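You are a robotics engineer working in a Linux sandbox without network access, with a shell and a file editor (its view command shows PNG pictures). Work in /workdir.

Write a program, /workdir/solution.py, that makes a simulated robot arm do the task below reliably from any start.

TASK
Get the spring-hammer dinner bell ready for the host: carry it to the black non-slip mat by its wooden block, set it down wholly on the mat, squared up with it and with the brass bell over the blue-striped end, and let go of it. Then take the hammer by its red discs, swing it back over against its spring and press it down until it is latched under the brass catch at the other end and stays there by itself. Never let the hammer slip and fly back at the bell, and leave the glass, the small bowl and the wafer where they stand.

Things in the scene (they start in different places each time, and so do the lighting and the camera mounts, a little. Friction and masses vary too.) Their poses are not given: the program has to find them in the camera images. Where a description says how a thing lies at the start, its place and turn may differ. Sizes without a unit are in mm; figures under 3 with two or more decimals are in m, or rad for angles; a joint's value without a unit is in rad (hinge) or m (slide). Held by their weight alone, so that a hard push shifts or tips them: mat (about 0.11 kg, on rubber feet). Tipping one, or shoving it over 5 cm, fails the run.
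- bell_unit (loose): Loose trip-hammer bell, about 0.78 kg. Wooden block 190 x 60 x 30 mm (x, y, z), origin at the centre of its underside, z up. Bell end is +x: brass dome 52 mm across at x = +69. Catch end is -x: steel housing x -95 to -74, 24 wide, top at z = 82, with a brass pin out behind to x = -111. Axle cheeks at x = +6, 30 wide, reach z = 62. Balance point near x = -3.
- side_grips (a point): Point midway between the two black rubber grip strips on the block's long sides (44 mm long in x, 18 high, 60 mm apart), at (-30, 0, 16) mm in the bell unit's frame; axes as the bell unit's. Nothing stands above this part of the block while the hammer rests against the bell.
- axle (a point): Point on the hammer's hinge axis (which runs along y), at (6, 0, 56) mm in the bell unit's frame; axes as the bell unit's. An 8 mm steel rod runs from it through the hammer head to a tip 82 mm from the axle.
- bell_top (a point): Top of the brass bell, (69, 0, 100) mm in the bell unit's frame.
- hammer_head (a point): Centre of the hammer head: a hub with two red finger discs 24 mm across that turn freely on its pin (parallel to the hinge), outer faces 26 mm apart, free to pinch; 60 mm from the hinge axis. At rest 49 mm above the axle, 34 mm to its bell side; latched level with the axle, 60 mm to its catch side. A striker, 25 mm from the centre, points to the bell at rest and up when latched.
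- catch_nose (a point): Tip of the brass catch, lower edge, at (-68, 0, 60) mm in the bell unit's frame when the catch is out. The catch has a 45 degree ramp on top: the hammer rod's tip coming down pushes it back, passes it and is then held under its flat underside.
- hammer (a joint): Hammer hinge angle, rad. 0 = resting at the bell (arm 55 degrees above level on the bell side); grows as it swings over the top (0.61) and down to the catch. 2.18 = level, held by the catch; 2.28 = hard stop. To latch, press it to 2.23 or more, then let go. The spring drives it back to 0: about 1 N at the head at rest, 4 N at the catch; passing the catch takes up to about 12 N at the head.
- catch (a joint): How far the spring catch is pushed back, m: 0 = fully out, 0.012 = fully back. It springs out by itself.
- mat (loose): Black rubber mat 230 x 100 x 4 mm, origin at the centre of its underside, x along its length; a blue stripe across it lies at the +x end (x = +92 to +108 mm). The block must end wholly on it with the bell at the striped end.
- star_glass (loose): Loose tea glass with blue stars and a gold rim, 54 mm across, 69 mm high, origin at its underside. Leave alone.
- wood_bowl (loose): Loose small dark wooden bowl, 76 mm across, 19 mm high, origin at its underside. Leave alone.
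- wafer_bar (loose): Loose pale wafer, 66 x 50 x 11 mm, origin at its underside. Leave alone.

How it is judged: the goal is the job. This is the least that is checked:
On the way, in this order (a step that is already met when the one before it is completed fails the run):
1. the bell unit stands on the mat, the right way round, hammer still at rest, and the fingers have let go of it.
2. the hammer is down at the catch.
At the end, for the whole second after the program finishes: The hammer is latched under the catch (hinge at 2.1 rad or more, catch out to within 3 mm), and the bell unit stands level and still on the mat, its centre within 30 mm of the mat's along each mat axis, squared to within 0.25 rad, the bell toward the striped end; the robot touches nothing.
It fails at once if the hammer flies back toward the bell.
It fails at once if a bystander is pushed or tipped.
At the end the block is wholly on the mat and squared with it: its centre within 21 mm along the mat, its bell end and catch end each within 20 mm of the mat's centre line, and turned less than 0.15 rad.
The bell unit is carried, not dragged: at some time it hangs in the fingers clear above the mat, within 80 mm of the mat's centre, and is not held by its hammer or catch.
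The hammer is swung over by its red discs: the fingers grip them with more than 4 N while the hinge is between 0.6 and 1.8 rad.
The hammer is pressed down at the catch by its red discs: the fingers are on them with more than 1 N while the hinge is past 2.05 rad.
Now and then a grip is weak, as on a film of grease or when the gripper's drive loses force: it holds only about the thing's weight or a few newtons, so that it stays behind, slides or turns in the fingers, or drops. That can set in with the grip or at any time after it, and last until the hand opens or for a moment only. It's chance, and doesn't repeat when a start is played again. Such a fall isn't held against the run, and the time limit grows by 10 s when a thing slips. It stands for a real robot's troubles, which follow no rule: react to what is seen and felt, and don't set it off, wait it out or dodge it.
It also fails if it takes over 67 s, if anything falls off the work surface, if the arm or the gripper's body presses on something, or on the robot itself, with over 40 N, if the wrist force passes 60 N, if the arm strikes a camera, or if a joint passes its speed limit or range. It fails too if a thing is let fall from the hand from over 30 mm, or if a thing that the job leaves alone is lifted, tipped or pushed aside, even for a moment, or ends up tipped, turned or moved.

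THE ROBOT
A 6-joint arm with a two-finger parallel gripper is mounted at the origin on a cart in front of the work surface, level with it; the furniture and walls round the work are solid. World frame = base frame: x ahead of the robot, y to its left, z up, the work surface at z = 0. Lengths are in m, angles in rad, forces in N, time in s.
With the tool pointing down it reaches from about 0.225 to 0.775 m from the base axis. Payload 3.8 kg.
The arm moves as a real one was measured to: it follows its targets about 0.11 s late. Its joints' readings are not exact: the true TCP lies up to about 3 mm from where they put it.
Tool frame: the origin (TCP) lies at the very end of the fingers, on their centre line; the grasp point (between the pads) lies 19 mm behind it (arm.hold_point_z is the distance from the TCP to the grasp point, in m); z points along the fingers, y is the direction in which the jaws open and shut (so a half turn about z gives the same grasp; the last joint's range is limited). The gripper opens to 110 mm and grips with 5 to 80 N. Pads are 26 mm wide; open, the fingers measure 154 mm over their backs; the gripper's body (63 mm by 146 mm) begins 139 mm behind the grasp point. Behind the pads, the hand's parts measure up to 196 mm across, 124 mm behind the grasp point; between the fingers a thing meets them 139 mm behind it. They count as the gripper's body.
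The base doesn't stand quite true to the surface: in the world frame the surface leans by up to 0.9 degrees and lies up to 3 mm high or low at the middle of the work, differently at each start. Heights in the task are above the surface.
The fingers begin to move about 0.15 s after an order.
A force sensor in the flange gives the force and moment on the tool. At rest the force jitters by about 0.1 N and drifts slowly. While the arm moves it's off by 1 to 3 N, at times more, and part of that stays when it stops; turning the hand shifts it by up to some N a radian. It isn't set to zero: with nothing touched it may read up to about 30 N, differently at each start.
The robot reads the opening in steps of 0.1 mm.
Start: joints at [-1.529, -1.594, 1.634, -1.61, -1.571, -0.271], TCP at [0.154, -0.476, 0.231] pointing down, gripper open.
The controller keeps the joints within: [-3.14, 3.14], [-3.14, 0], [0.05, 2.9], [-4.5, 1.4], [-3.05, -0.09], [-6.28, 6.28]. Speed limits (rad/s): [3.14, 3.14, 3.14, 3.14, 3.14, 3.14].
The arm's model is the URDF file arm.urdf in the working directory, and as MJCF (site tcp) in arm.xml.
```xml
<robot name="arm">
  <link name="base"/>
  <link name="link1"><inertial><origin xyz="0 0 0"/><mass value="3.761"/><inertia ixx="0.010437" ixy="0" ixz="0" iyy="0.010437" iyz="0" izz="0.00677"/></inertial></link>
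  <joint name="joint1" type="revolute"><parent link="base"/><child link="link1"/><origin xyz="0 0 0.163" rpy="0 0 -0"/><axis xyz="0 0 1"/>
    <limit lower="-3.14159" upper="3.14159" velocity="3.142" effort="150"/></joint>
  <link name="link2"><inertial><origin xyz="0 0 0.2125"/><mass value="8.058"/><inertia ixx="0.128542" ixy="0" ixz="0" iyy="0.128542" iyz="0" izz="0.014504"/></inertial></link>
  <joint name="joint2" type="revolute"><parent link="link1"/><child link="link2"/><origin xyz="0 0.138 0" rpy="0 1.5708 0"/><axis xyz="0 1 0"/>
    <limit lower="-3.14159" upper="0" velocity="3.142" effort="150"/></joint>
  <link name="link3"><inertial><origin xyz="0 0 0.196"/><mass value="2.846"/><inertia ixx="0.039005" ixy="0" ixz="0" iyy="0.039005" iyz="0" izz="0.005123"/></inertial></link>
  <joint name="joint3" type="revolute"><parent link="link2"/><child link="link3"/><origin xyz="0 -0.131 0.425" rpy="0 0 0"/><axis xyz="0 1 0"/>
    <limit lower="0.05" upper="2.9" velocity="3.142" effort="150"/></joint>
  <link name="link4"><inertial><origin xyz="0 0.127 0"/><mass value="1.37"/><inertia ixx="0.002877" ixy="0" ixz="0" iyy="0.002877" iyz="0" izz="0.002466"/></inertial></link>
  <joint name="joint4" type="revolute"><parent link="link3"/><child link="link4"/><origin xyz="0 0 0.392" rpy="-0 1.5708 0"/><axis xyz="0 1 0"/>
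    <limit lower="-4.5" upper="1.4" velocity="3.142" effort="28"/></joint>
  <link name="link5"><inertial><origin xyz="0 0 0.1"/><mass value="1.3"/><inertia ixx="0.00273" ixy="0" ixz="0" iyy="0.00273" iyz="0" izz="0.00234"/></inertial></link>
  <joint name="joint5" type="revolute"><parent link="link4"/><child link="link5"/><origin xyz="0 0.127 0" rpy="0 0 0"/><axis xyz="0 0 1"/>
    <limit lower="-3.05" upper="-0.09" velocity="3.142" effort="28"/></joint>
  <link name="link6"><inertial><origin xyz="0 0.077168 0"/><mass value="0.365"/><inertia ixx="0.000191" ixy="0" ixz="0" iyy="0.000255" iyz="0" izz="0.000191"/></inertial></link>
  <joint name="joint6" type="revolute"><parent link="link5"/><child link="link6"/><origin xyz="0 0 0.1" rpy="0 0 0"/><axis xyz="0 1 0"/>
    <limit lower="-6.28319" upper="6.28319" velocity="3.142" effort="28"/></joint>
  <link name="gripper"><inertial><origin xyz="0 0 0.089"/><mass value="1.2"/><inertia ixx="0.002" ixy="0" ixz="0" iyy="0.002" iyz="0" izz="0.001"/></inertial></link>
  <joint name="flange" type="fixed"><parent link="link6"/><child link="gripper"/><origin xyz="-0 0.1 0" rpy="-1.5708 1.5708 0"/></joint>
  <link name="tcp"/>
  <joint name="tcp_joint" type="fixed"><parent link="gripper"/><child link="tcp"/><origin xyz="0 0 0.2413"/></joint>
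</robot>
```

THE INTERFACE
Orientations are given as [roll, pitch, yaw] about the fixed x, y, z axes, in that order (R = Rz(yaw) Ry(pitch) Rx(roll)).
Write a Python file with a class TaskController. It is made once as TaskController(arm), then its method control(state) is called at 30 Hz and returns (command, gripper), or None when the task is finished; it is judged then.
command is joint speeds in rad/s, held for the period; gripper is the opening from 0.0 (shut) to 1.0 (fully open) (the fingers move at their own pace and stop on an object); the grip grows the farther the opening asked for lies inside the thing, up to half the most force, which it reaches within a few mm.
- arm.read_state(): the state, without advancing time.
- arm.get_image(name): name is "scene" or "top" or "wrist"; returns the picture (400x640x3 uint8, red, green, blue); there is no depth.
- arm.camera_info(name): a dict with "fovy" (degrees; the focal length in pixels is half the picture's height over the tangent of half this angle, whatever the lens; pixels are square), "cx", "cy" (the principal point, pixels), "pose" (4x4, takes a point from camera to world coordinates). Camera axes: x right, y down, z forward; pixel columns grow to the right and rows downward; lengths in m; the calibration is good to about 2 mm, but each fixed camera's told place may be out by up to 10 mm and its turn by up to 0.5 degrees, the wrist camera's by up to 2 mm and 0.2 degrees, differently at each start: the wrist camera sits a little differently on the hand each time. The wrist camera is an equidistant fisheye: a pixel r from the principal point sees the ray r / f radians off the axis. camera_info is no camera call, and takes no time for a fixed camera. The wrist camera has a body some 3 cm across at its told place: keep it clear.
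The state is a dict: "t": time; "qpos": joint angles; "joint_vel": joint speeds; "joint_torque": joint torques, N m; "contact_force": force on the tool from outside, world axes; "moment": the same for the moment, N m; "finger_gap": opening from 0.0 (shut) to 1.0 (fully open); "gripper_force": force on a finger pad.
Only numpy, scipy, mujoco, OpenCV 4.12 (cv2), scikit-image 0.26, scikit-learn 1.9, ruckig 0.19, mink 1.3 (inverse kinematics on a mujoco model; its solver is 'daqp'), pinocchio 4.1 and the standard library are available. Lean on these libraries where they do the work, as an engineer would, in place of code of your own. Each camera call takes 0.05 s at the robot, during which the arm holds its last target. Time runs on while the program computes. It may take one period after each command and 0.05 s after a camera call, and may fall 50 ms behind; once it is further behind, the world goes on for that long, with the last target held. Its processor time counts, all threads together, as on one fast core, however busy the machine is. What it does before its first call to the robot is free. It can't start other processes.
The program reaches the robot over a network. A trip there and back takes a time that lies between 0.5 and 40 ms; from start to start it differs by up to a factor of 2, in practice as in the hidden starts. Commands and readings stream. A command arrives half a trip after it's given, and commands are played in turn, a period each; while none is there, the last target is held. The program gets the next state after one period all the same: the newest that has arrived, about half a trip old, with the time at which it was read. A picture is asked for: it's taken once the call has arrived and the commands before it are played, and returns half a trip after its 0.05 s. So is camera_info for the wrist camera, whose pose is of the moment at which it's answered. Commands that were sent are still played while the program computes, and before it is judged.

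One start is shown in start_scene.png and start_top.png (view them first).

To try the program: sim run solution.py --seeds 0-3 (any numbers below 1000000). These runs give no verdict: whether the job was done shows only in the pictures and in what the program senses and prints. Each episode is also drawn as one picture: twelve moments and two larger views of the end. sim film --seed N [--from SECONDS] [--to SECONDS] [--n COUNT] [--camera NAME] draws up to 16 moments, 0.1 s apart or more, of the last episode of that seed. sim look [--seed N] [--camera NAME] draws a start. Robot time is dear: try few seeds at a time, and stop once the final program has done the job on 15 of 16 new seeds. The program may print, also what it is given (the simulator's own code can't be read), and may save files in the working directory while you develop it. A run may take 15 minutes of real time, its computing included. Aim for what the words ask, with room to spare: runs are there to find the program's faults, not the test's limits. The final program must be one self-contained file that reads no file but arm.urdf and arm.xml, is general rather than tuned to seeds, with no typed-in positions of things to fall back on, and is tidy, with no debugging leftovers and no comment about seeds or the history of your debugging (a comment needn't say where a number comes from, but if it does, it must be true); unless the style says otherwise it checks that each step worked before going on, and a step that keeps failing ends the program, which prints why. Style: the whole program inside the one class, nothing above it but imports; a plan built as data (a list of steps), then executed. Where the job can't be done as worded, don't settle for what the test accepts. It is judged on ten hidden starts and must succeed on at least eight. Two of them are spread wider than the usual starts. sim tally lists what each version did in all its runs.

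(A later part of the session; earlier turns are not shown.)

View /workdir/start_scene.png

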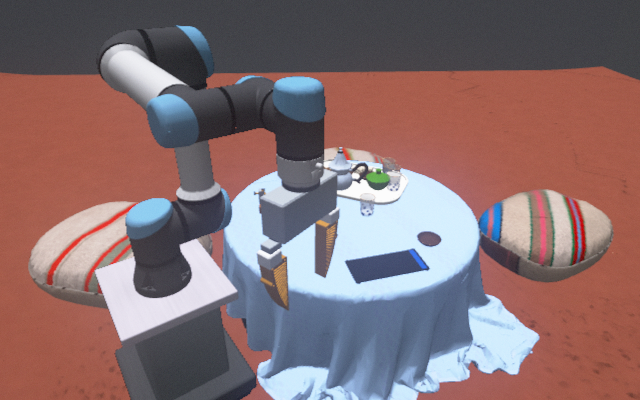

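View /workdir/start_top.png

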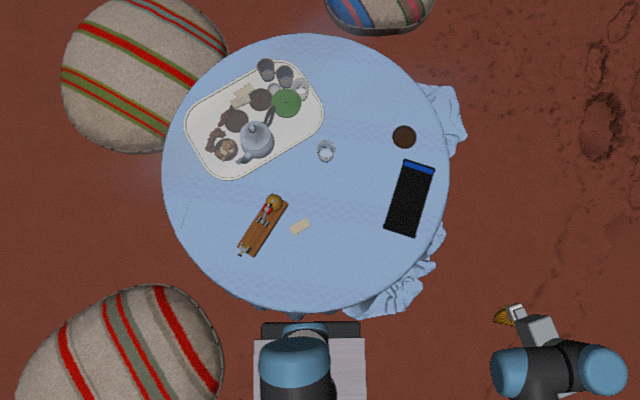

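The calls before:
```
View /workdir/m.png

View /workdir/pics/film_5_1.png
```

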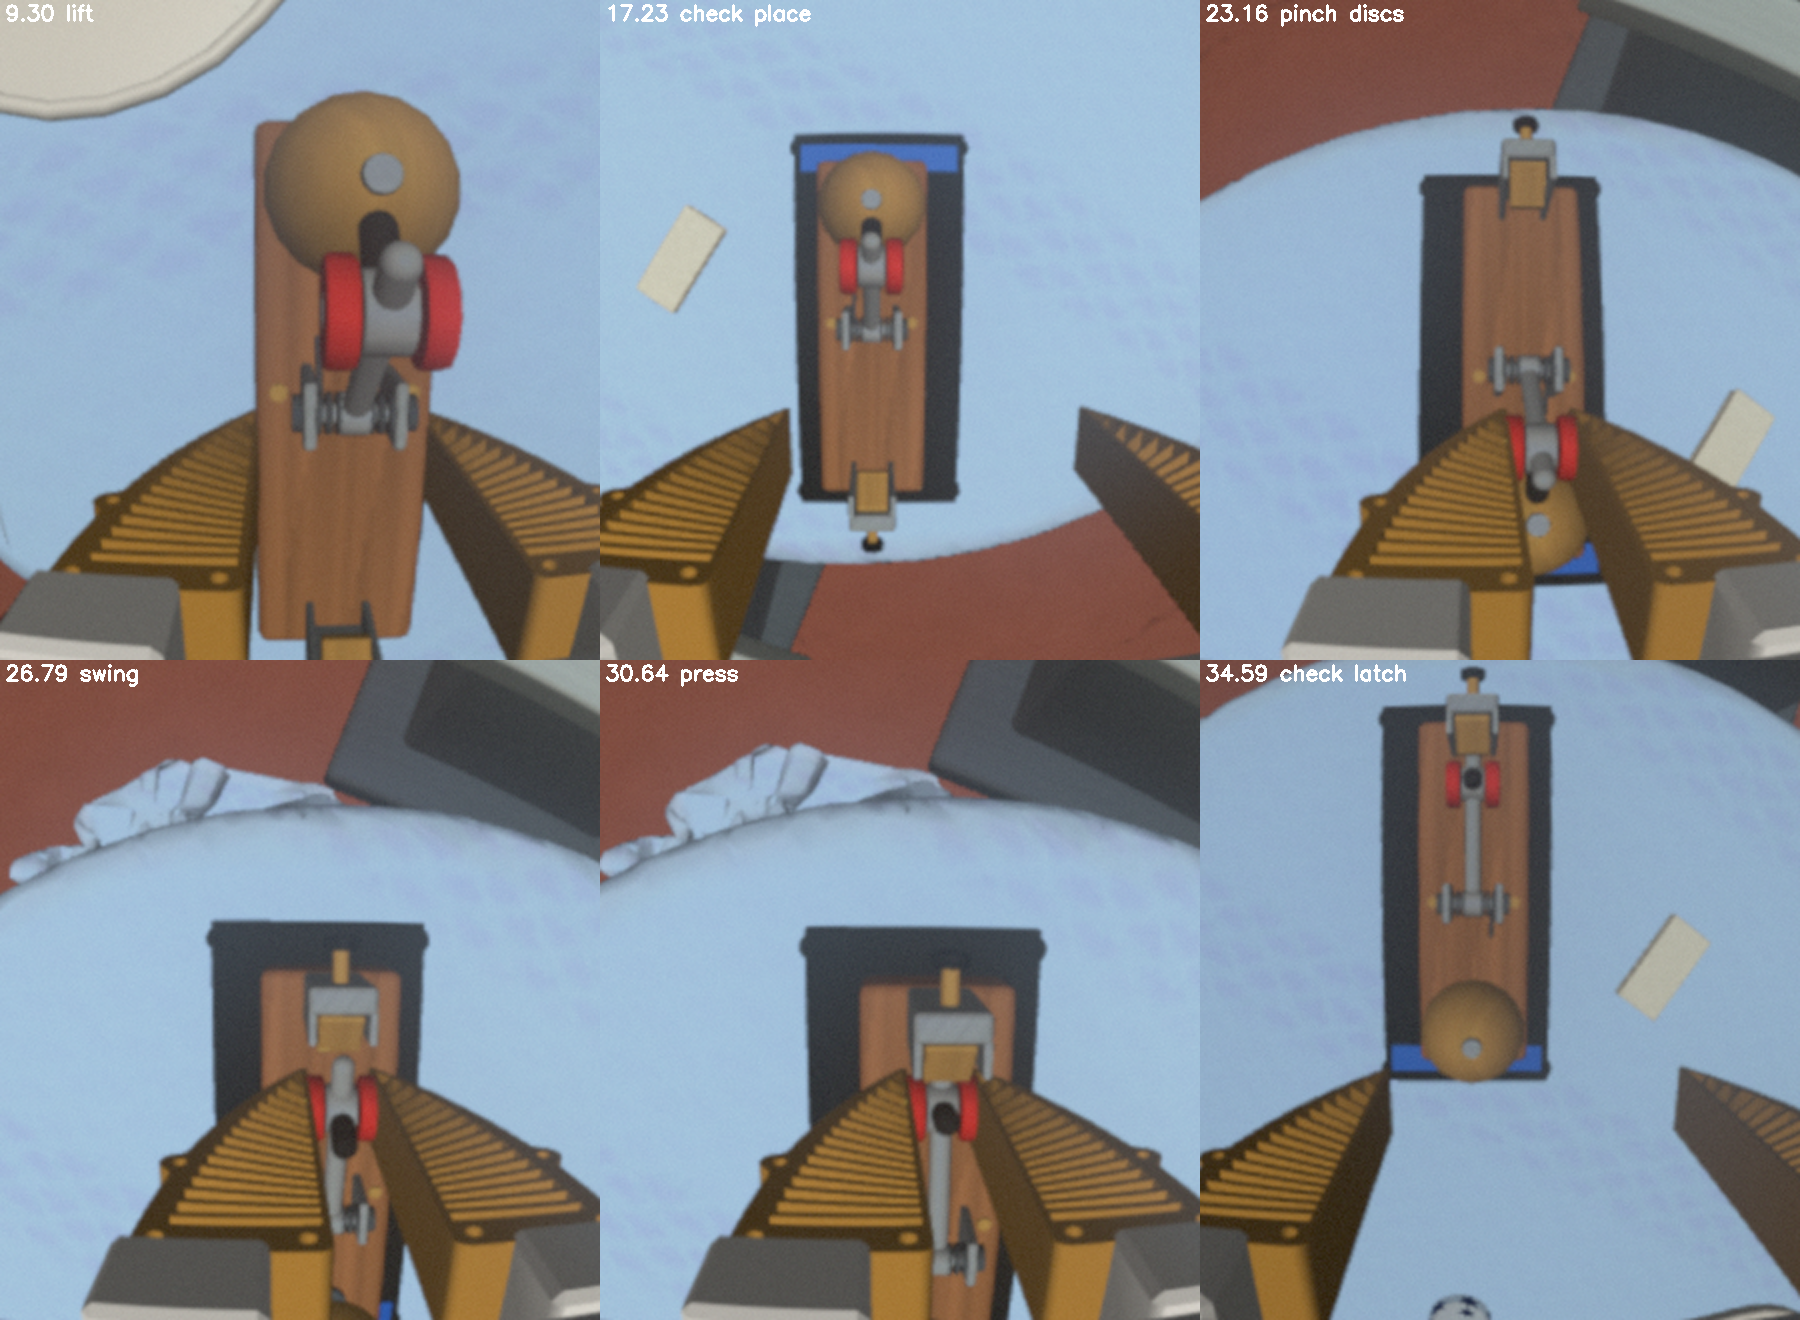

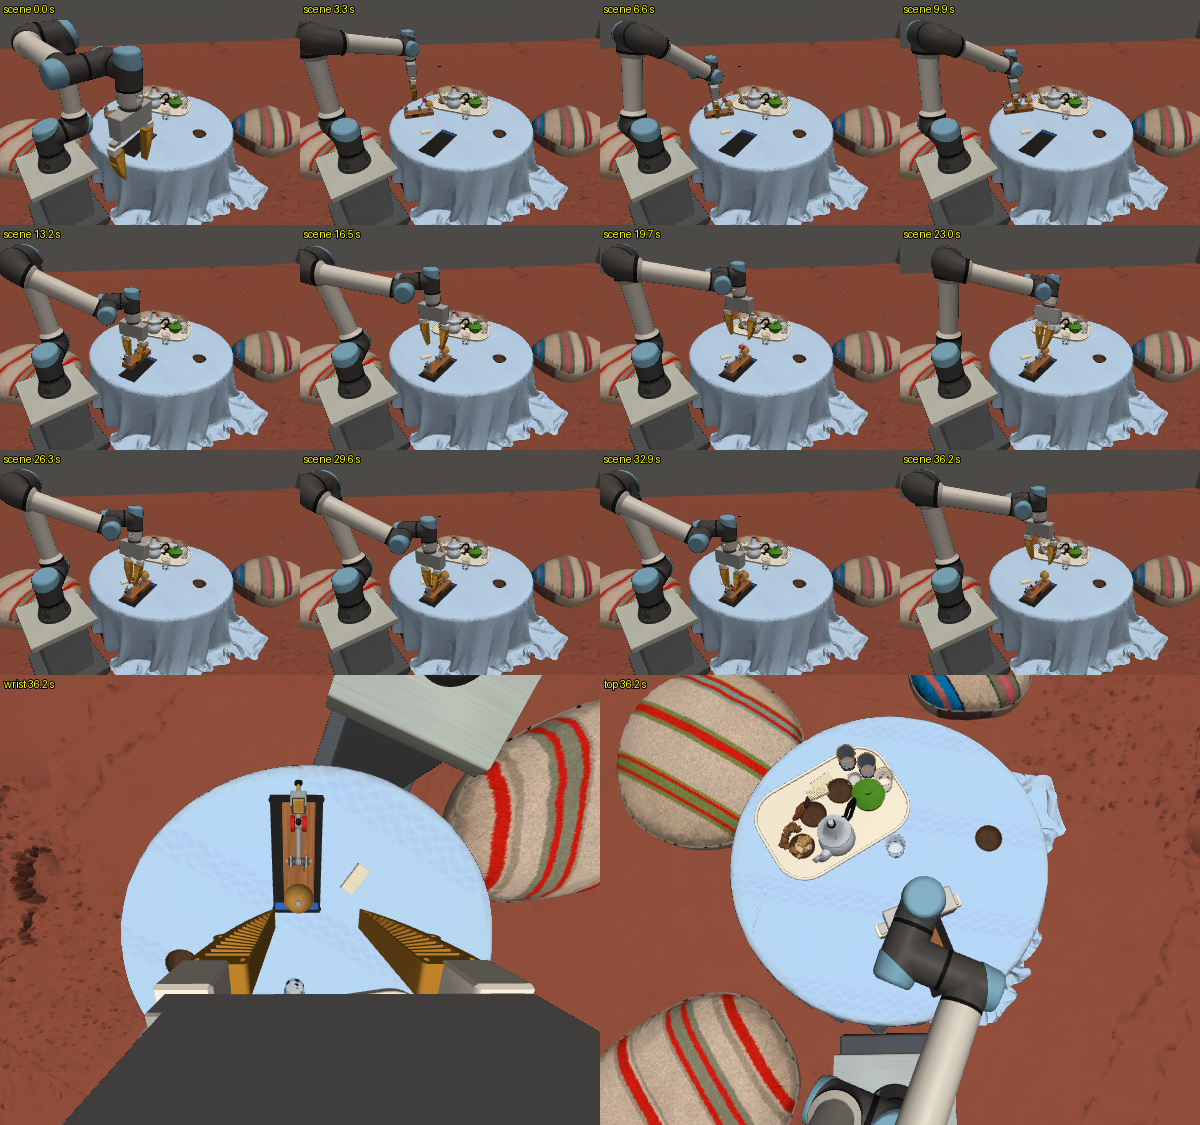

